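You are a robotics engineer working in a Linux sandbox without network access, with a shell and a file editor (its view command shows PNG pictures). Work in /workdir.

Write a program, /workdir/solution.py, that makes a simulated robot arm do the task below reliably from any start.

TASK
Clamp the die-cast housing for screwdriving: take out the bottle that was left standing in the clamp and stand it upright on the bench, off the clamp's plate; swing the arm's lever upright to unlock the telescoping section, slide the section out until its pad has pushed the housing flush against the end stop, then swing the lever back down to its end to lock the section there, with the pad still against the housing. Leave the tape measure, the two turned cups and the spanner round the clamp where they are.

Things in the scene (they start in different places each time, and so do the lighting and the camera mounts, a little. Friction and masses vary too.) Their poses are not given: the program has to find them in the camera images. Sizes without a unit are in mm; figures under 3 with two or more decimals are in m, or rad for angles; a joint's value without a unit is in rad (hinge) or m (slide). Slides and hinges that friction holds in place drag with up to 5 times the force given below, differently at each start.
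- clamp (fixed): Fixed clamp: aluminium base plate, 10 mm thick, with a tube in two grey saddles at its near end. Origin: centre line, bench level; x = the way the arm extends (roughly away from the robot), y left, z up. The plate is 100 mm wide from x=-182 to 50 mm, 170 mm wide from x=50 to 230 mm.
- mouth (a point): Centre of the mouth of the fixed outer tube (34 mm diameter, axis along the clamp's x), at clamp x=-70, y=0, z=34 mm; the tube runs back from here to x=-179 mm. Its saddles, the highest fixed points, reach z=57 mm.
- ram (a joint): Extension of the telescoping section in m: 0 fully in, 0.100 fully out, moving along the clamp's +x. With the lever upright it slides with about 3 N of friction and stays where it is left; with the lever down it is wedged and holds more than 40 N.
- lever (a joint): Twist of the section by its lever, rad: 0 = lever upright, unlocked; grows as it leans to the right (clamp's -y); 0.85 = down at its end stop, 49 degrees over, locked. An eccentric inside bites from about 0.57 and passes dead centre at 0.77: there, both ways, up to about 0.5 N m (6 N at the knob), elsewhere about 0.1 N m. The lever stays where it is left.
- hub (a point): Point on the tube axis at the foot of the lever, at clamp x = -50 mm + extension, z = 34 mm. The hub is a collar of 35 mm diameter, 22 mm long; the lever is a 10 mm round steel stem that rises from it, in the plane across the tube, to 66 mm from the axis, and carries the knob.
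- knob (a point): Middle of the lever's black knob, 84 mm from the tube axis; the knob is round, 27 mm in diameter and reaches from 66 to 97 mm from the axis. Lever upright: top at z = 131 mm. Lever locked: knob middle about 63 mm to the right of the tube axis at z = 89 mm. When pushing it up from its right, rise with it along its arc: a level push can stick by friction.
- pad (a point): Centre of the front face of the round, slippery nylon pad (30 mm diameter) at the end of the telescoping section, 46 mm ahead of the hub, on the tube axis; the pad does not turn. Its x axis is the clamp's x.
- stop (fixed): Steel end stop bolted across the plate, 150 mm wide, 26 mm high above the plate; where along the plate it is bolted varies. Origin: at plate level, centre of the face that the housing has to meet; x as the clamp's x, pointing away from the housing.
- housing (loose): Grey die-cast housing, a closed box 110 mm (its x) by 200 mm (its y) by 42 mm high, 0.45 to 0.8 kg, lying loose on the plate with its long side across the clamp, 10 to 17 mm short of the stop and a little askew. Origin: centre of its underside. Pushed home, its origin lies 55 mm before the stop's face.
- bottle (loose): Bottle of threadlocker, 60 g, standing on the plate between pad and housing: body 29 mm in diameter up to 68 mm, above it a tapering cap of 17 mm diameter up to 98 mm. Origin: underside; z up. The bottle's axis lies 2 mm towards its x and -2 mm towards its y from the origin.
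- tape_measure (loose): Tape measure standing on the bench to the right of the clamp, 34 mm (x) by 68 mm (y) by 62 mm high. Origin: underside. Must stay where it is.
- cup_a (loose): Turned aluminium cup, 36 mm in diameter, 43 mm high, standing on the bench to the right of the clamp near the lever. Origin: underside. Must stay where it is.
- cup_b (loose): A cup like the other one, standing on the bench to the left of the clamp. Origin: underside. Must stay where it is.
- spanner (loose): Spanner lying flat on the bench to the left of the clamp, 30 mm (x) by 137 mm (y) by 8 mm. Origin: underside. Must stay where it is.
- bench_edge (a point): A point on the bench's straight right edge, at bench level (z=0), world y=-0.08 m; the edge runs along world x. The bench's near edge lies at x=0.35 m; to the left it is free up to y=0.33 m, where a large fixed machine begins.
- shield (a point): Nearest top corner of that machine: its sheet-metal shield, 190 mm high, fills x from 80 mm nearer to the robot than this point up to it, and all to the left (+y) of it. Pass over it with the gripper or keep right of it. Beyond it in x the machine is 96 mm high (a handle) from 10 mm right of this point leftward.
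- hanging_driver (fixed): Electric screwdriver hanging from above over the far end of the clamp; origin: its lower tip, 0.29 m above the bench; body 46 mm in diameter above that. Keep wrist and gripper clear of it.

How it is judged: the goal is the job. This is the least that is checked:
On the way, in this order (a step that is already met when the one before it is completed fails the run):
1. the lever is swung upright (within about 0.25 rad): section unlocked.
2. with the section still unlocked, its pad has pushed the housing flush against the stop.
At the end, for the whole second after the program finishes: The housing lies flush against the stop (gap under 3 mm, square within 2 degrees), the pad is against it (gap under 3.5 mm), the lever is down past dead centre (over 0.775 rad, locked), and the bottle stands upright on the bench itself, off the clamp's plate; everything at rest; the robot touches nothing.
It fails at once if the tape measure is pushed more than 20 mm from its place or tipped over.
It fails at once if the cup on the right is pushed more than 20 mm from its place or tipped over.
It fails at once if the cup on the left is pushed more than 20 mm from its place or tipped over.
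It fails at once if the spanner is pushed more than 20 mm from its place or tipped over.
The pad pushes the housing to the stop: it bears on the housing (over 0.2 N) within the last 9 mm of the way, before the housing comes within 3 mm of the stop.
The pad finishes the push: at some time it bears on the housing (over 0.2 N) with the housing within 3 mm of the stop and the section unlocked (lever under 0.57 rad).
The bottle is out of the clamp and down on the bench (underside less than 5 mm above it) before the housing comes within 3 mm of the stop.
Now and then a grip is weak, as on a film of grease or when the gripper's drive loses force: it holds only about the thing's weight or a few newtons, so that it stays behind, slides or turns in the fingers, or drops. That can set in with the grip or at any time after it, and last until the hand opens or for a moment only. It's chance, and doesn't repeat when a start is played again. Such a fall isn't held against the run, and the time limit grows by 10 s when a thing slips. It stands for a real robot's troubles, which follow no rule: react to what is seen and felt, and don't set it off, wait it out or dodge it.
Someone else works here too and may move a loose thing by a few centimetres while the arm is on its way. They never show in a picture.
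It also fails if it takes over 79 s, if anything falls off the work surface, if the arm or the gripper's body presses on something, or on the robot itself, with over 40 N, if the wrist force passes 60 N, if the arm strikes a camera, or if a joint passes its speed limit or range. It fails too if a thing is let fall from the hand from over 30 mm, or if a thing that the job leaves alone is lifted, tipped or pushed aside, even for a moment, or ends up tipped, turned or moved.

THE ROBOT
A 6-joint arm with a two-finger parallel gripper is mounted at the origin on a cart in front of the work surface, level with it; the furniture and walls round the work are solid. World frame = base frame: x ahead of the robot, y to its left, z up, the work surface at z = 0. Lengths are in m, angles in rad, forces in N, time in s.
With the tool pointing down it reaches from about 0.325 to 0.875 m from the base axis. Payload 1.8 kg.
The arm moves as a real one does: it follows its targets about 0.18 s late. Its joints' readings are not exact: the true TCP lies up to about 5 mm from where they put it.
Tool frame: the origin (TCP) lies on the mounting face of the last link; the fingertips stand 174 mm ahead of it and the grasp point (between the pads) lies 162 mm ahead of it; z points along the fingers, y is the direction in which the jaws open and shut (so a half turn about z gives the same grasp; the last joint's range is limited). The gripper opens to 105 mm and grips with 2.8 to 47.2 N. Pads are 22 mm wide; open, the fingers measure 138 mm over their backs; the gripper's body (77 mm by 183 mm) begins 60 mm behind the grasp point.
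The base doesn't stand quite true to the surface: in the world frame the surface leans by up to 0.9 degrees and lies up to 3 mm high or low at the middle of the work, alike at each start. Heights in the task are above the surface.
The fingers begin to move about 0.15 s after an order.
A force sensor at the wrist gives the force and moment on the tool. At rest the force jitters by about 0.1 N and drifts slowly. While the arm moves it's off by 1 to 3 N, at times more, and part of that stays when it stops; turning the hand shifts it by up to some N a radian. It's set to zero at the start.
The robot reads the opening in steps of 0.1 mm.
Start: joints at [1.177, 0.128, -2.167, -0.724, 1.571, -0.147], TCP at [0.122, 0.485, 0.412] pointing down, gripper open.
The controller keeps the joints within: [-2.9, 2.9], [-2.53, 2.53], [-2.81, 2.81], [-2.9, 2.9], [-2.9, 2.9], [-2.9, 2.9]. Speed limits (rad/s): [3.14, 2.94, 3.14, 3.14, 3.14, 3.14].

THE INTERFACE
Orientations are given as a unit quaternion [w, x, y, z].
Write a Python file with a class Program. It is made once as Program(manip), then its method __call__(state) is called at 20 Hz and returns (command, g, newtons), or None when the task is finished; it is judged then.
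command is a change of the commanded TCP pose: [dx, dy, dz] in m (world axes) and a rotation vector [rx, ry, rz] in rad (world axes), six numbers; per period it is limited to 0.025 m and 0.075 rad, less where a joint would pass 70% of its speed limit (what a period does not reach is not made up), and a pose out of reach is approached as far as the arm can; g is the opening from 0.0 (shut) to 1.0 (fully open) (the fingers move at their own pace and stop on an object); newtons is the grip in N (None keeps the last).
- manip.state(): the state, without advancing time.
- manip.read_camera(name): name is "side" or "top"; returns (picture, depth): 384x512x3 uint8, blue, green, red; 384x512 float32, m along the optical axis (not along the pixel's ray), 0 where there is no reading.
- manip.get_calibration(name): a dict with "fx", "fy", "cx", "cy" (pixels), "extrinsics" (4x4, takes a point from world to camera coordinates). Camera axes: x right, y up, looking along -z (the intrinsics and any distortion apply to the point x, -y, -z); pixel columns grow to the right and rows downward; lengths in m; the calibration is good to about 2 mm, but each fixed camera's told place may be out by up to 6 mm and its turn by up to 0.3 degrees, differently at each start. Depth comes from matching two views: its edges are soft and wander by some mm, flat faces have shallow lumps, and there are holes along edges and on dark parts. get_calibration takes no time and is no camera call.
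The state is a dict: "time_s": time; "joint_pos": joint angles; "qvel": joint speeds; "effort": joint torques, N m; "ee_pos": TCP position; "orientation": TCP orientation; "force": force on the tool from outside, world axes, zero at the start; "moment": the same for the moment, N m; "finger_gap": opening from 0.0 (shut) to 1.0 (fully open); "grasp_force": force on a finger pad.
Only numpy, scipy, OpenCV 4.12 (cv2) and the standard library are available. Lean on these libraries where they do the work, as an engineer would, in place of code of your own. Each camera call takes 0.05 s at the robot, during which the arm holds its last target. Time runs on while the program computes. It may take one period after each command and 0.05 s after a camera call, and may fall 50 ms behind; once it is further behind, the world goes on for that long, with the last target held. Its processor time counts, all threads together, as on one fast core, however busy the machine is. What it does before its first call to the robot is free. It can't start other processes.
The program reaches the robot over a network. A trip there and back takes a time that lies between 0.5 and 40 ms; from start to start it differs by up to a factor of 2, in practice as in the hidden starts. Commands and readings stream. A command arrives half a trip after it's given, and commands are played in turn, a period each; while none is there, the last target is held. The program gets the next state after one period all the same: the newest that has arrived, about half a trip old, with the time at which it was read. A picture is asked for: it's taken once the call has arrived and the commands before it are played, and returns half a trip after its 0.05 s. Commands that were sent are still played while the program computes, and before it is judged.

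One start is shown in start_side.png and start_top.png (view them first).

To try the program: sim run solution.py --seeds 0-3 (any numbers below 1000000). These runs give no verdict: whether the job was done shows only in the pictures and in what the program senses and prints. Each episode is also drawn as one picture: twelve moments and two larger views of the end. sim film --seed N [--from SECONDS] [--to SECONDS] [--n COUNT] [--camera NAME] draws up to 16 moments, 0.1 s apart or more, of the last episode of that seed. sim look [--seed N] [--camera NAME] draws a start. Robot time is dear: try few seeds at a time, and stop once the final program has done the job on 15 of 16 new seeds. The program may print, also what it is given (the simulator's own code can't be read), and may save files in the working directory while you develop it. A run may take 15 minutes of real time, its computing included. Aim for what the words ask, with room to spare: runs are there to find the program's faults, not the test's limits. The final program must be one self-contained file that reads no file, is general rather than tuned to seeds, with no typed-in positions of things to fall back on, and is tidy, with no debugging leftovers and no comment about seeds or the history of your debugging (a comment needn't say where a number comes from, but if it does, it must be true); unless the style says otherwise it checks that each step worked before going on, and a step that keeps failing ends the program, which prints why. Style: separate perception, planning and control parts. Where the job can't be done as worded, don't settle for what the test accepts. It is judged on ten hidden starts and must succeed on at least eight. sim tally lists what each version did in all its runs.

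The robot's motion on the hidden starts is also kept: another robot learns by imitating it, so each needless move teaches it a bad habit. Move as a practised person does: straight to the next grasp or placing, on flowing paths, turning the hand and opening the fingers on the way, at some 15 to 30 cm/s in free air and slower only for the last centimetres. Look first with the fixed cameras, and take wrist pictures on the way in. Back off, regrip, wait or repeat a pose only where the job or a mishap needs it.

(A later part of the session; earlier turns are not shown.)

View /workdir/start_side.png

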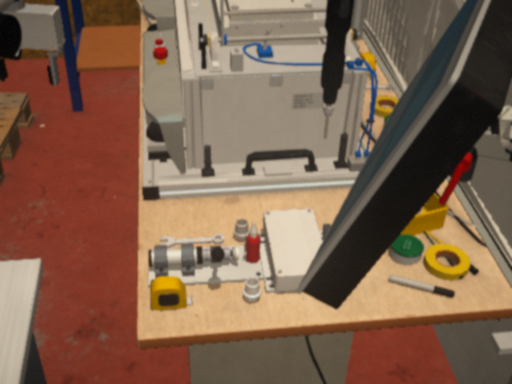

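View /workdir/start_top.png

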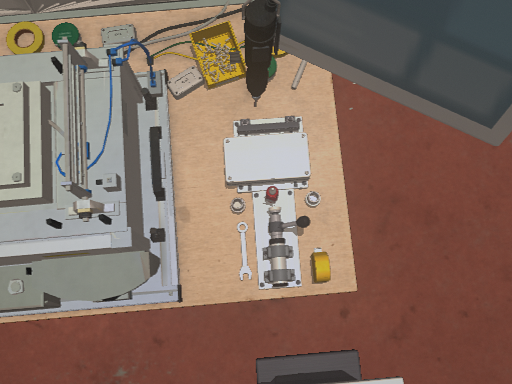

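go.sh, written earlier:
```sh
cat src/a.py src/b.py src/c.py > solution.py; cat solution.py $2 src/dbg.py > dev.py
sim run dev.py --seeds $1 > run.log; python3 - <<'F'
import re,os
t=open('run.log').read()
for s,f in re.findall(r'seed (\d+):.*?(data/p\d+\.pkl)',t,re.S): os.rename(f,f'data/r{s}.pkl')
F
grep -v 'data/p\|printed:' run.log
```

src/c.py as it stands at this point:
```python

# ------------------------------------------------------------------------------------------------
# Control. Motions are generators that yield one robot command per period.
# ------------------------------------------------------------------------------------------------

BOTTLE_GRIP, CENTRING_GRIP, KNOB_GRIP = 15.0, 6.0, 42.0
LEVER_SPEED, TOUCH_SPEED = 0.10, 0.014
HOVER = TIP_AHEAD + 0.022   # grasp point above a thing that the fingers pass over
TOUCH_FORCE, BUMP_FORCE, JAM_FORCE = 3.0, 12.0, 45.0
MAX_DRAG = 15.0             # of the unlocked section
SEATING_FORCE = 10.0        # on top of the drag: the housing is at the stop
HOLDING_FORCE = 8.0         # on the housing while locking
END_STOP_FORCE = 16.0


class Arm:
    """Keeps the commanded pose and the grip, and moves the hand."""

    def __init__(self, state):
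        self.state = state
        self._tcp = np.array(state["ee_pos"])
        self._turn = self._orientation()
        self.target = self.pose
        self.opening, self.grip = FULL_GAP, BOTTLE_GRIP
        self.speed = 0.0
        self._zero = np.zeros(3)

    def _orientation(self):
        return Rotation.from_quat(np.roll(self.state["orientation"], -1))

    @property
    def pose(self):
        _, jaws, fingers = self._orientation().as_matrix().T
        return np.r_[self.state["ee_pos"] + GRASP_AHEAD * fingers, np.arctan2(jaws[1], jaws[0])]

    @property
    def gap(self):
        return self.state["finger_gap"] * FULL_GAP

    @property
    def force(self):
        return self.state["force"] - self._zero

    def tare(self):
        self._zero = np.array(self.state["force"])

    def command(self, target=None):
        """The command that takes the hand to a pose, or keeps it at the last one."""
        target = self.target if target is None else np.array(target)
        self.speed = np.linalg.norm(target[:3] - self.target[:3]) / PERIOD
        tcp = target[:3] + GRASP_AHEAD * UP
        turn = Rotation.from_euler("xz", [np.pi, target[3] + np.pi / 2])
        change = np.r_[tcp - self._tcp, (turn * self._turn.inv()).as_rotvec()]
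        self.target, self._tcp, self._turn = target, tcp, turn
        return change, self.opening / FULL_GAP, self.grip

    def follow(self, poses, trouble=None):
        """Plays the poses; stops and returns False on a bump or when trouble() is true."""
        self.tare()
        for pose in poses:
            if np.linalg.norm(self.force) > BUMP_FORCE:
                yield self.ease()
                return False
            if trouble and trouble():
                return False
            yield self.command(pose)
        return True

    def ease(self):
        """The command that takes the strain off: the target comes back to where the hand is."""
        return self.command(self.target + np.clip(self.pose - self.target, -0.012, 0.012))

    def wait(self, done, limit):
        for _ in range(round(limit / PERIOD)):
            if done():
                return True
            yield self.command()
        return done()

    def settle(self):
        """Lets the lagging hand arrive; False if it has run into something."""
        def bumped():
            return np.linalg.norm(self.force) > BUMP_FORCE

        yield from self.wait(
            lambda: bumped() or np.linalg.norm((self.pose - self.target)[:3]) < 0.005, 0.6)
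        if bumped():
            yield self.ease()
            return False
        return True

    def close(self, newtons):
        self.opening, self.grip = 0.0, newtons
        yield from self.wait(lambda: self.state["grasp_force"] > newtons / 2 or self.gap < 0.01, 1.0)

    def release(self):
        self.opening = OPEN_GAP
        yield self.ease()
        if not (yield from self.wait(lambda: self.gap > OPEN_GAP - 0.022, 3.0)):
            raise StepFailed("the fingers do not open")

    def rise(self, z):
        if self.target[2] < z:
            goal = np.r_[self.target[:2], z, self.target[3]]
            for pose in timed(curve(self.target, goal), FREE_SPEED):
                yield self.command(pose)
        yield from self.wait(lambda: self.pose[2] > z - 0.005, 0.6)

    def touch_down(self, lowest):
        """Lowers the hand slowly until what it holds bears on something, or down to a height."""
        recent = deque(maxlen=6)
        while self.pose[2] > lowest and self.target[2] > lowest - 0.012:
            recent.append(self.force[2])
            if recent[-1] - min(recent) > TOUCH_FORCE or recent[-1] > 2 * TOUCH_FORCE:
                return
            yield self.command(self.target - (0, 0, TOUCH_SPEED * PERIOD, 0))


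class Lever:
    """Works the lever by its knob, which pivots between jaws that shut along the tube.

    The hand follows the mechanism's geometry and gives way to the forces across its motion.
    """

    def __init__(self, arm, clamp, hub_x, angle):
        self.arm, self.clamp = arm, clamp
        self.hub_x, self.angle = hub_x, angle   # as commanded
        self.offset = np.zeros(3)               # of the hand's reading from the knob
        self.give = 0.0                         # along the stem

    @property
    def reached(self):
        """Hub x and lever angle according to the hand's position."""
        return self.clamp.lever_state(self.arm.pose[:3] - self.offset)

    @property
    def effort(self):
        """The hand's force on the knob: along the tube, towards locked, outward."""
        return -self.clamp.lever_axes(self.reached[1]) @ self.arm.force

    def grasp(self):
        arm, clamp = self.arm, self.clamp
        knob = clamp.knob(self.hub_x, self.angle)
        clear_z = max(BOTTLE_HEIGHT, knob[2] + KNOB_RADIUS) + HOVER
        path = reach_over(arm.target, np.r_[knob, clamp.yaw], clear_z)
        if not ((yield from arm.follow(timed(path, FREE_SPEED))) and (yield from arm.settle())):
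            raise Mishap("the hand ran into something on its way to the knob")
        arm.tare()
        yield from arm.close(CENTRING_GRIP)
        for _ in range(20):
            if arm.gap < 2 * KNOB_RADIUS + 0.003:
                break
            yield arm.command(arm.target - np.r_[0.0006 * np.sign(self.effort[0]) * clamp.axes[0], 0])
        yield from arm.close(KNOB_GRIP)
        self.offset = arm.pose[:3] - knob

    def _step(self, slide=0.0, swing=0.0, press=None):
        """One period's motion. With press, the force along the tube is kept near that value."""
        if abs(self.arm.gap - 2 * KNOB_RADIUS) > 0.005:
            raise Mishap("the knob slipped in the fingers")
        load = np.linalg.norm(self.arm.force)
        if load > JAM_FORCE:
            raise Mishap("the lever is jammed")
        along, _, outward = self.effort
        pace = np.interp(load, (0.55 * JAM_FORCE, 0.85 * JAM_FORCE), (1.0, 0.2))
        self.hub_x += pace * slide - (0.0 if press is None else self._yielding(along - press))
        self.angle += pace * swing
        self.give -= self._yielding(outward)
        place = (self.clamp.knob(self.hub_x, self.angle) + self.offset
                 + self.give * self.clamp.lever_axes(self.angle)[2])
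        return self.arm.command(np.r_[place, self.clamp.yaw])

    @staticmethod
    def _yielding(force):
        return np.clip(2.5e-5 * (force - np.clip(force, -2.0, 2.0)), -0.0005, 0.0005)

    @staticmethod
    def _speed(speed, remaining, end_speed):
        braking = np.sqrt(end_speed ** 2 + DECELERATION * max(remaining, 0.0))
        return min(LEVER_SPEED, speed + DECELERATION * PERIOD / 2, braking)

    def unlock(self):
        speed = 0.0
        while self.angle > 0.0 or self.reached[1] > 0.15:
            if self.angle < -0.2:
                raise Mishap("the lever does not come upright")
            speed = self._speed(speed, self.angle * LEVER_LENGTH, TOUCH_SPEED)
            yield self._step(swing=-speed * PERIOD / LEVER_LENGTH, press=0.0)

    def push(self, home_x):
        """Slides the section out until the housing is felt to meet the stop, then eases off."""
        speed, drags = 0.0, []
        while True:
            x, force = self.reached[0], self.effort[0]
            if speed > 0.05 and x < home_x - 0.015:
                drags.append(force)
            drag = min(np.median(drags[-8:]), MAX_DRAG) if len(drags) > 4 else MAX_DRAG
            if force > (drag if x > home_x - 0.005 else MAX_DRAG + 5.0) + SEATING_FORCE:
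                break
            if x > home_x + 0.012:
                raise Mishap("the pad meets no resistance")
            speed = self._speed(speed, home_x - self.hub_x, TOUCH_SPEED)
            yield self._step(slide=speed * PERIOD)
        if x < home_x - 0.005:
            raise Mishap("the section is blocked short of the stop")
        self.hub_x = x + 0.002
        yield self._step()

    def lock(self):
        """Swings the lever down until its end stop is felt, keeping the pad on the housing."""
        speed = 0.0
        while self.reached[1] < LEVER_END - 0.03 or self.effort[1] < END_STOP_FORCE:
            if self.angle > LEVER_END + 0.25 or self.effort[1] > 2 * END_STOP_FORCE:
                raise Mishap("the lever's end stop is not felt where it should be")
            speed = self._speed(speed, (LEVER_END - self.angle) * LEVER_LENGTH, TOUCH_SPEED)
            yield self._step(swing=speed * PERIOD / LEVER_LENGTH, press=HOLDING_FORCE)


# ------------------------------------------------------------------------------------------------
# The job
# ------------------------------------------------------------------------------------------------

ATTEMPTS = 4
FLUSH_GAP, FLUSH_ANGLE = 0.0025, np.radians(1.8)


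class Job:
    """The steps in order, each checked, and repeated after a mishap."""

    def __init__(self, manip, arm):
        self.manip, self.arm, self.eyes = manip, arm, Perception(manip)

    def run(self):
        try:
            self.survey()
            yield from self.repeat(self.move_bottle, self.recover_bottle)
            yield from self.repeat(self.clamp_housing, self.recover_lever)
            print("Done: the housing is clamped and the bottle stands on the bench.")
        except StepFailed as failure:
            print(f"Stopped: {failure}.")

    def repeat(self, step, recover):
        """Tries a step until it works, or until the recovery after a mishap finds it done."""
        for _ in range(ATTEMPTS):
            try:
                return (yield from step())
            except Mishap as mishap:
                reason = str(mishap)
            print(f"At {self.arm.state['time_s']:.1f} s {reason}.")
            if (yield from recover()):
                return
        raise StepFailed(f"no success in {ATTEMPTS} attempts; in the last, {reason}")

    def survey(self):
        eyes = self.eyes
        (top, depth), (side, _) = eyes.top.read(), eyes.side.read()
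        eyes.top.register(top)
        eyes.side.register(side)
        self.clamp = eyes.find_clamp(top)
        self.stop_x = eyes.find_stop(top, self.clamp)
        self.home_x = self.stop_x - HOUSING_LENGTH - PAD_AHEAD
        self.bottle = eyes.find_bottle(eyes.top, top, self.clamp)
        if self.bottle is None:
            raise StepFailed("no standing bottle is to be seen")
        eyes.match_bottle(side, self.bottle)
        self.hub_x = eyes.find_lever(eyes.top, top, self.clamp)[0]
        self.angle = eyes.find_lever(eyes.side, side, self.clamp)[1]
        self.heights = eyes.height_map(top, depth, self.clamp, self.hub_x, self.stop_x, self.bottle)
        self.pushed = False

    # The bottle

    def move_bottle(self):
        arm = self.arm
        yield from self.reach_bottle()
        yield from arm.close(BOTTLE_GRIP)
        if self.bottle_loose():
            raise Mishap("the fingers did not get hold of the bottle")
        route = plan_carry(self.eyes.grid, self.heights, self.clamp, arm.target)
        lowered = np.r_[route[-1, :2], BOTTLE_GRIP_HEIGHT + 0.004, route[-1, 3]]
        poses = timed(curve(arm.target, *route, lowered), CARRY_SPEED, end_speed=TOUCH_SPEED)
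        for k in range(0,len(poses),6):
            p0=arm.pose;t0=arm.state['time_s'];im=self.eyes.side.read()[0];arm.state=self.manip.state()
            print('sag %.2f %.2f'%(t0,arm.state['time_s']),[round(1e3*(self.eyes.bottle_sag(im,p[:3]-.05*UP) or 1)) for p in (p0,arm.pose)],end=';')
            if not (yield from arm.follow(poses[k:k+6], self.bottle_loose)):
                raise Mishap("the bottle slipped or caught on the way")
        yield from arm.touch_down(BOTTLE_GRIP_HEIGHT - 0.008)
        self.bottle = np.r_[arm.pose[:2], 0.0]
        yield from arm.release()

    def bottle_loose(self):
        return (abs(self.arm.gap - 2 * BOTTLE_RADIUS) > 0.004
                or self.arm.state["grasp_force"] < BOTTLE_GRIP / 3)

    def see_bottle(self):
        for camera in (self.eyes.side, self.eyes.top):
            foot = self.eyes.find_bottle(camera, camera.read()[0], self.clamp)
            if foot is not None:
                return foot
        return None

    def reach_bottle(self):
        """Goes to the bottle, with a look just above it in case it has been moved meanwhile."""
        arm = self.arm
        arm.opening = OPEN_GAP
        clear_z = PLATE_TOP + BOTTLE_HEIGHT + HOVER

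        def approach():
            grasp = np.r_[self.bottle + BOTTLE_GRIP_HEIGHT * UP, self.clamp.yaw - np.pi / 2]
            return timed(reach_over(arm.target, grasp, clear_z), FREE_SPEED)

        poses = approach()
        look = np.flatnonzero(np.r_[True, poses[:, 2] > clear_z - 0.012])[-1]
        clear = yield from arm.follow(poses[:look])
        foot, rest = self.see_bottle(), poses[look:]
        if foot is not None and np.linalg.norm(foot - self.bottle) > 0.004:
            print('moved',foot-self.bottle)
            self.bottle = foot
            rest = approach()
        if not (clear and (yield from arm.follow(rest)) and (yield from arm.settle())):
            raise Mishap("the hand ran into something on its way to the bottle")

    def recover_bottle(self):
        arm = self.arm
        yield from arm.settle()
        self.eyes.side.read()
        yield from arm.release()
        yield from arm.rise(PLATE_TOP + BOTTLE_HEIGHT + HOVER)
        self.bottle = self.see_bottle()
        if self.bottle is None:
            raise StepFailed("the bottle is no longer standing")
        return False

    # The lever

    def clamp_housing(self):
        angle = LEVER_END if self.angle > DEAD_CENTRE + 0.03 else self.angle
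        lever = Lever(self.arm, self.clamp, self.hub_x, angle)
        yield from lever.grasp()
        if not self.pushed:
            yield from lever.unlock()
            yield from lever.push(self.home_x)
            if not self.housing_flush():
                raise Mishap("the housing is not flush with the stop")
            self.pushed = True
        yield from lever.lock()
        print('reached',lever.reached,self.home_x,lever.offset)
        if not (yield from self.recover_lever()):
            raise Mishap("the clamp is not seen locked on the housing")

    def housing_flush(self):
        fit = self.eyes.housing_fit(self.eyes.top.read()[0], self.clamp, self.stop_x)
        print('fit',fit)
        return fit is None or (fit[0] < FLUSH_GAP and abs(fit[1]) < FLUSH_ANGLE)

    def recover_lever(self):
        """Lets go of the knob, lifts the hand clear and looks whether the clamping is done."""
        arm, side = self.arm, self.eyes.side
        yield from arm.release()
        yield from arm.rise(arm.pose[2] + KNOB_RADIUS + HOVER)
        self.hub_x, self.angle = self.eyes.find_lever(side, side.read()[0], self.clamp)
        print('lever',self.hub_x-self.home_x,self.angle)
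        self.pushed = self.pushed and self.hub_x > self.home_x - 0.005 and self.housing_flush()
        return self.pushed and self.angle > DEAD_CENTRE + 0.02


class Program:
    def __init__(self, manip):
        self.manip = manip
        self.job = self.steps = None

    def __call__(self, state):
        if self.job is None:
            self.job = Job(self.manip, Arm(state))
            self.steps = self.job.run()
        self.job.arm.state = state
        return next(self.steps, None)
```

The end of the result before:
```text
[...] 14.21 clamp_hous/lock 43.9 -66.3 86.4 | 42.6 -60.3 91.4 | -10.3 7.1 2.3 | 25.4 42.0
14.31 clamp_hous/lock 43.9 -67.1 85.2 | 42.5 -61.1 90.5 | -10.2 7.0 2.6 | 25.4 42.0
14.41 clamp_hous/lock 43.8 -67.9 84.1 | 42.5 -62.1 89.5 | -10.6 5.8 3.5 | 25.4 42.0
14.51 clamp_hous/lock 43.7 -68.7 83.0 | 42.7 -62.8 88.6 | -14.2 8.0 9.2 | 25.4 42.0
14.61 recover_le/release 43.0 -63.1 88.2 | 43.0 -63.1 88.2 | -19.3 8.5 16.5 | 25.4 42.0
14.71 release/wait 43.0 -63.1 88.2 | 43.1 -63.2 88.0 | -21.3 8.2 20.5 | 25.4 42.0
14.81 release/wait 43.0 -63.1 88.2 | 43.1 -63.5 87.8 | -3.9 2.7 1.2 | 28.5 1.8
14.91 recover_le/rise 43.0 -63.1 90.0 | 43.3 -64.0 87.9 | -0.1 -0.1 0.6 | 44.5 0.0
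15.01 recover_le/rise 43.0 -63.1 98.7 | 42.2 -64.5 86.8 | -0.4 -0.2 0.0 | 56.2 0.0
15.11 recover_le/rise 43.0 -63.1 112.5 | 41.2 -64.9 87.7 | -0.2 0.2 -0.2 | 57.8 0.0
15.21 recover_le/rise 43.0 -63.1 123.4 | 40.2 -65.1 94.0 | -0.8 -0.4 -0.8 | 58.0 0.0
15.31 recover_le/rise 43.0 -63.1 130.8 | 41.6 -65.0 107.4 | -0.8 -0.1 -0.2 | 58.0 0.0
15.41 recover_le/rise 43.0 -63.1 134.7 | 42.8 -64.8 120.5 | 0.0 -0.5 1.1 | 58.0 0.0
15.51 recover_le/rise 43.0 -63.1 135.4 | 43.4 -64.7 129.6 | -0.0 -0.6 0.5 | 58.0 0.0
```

```bash
cd /workdir; sed -i "s/print('fit',fit)/print('fit',fit and np.round(fit,4),end=' ')/; s/print('reached',lever.reached,self.home_x,lever.offset)/print('reached',np.round([lever.reached[0]-self.home_x,lever.reached[1]],4),lever.offset.round(4),end=' ')/; s/print('lever',self.hub_x-self.home_x,self.angle)/print('lever',np.round([self.hub_x-self.home_x,self.angle],4),end=' ')/" src/c.py; bash go.sh 4-11 | grep -v drawn | sed 's/(forces smoothed.*limit)//'
```

```text
seed 4: ran (17.14 s, 0.1 s of it while the program computed)
  peaks : {'wrist_N': 32.74, 'joint_speed': 0.34}
    sag 3.88 3.94 [0, 0];sag 4.24 4.31 [2, 7];sag 4.61 4.67 [1, 6];sag 4.97 5.04 [2, 7];sag 5.34 5.40 [2, 8];sag 5.70 5.76 [1, 3];fit [-0.      0.0007] reached [0.0027 0.8807] [0.0003 0.0005 0.0013] lever [0.0031 0.8353] fit [0. 0.] Done: the housing is clamped and the bottle stands on the bench.
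seed 5: ran (17.23 s, 0.08 s of it while the program computed)
  peaks : {'wrist_N': 40.31, 'joint_speed': 0.35}
    sag 3.77 3.84 [-2, -2];sag 4.14 4.21 [-1, 3];sag 4.51 4.58 [1, 4];sag 4.88 4.94 [0, 3];sag 5.24 5.31 [2, 6];sag 5.61 5.67 [2, 4];fit [0.0001 0.001 ] reached [0.0029 0.8827] [-0.0002  0.0004  0.001 ] lever [0.0022 0.846 ] fit [0.0003 0.0015] Done: the housing is clamped and the bottle stands on the bench.
seed 6: ran (19.75 s, 0.08 s of it while the program computed)
  peaks : {'wrist_N': 40.68, 'joint_speed': 0.35}
    sag 3.82 3.88 [2, 2];At 4.0 s the bottle slipped or caught on the way.
    sag 6.97 7.03 [0, 0];sag 7.33 7.39 [1, 5];sag 7.69 7.76 [2, 5];sag 8.06 8.12 [4, 8];sag 8.42 8.48 [4, 10];sag 8.78 8.85 [5, 6];fit [ 0.0005 -0.0005] reached [4.000e-04 8.706e-01] [0.0003 0.0005 0.0013] lever [-0.0017  0.852 ] fit [0.0006 0.0022] Done: the housing is clamped and the bottle stands on the bench.
seed 7: ran (17.45 s, 0.07 s of it while the program computed)
  peaks : {'wrist_N': 40.69, 'joint_speed': 0.47}
    sag 3.77 3.83 [0, 0];sag 4.12 4.19 [2, 9];sag 4.49 4.55 [2, -4];sag 4.85 4.92 [5, -3];sag 5.22 5.28 [6, -2];sag 5.58 5.64 [6, 1];sag 5.94 6.01 [6, -5];fit [ 0. -0.] reached [0.0013 0.8945] [-0.0001  0.0004  0.0012] lever [-1.00e-04  8.82e-01] fit [0.0003 0.0044] Done: the housing is clamped and the bottle stands on the bench.
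seed 8: ran (17.54 s, 0.08 s of it while the program computed)
  peaks : {'wrist_N': 41.69, 'joint_speed': 0.46}
    sag 3.77 3.84 [0, 1];sag 4.14 4.20 [1, 7];sag 4.50 4.57 [2, -2];sag 4.87 4.93 [2, -5];sag 5.23 5.30 [6, 1];sag 5.60 5.67 [4, -2];sag 5.97 6.03 [4, -6];fit [ 0. -0.] reached [0.0016 0.8908] [-0.0001  0.0004  0.0011] lever [-7.000e-04  8.446e-01] fit [ 0.0003 -0.0022] Done: the housing is clamped and the bottle stands on the bench.
seed 9: ran (16.62 s, 0.1 s of it while the program computed)
  peaks : {'wrist_N': 33.37, 'joint_speed': 0.34}
    sag 3.89 3.96 [3, 3];sag 4.26 4.32 [1, 6];sag 4.62 4.68 [2, 6];sag 4.98 5.05 [4, 8];sag 5.35 5.42 [5, 9];sag 5.72 5.78 [4, 8];fit [0.0004 0.0032] reached [0.0023 0.8742] [0.0001 0.0004 0.0013] lever [-8.000e-04  8.512e-01] fit [0.0004 0.0032] Done: the housing is clamped and the bottle stands on the bench.
seed 10: ran (17.05 s, 0.11 s of it while the program computed)
  peaks : {'wrist_N': 41.28, 'joint_speed': 0.34}
    sag 3.93 3.99 [2, 2];sag 4.29 4.35 [1, 5];sag 4.65 4.71 [6, 10];sag 5.01 5.08 [4, 10];sag 5.38 5.44 [13, 20];sag 5.74 5.81 [13, 14];fit [-0.  0.] reached [0.0016 0.8797] [0.0005 0.0006 0.0014] lever [0.0021 0.8296] fit [ 0.0003 -0.0006] Done: the housing is clamped and the bottle stands on the bench.
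seed 11: ran (16.65 s, 0.1 s of it while the program computed)
  peaks : {'wrist_N': 30.64, 'joint_speed': 0.33}
    sag 3.89 3.96 [2, 2];sag 4.26 4.33 [0, 5];sag 4.62 4.69 [1, 6];sag 4.99 5.06 [-2, 3];sag 5.36 5.42 [4, 11];sag 5.72 5.79 [2, 6];fit [-0.  0.] reached [0.0015 0.8693] [0.0003 0.0006 0.0013] lever [0.0023 0.8364] fit [0.0003 0.0041] Done: the housing is clamped and the bottle stands on the bench.
8 run
```

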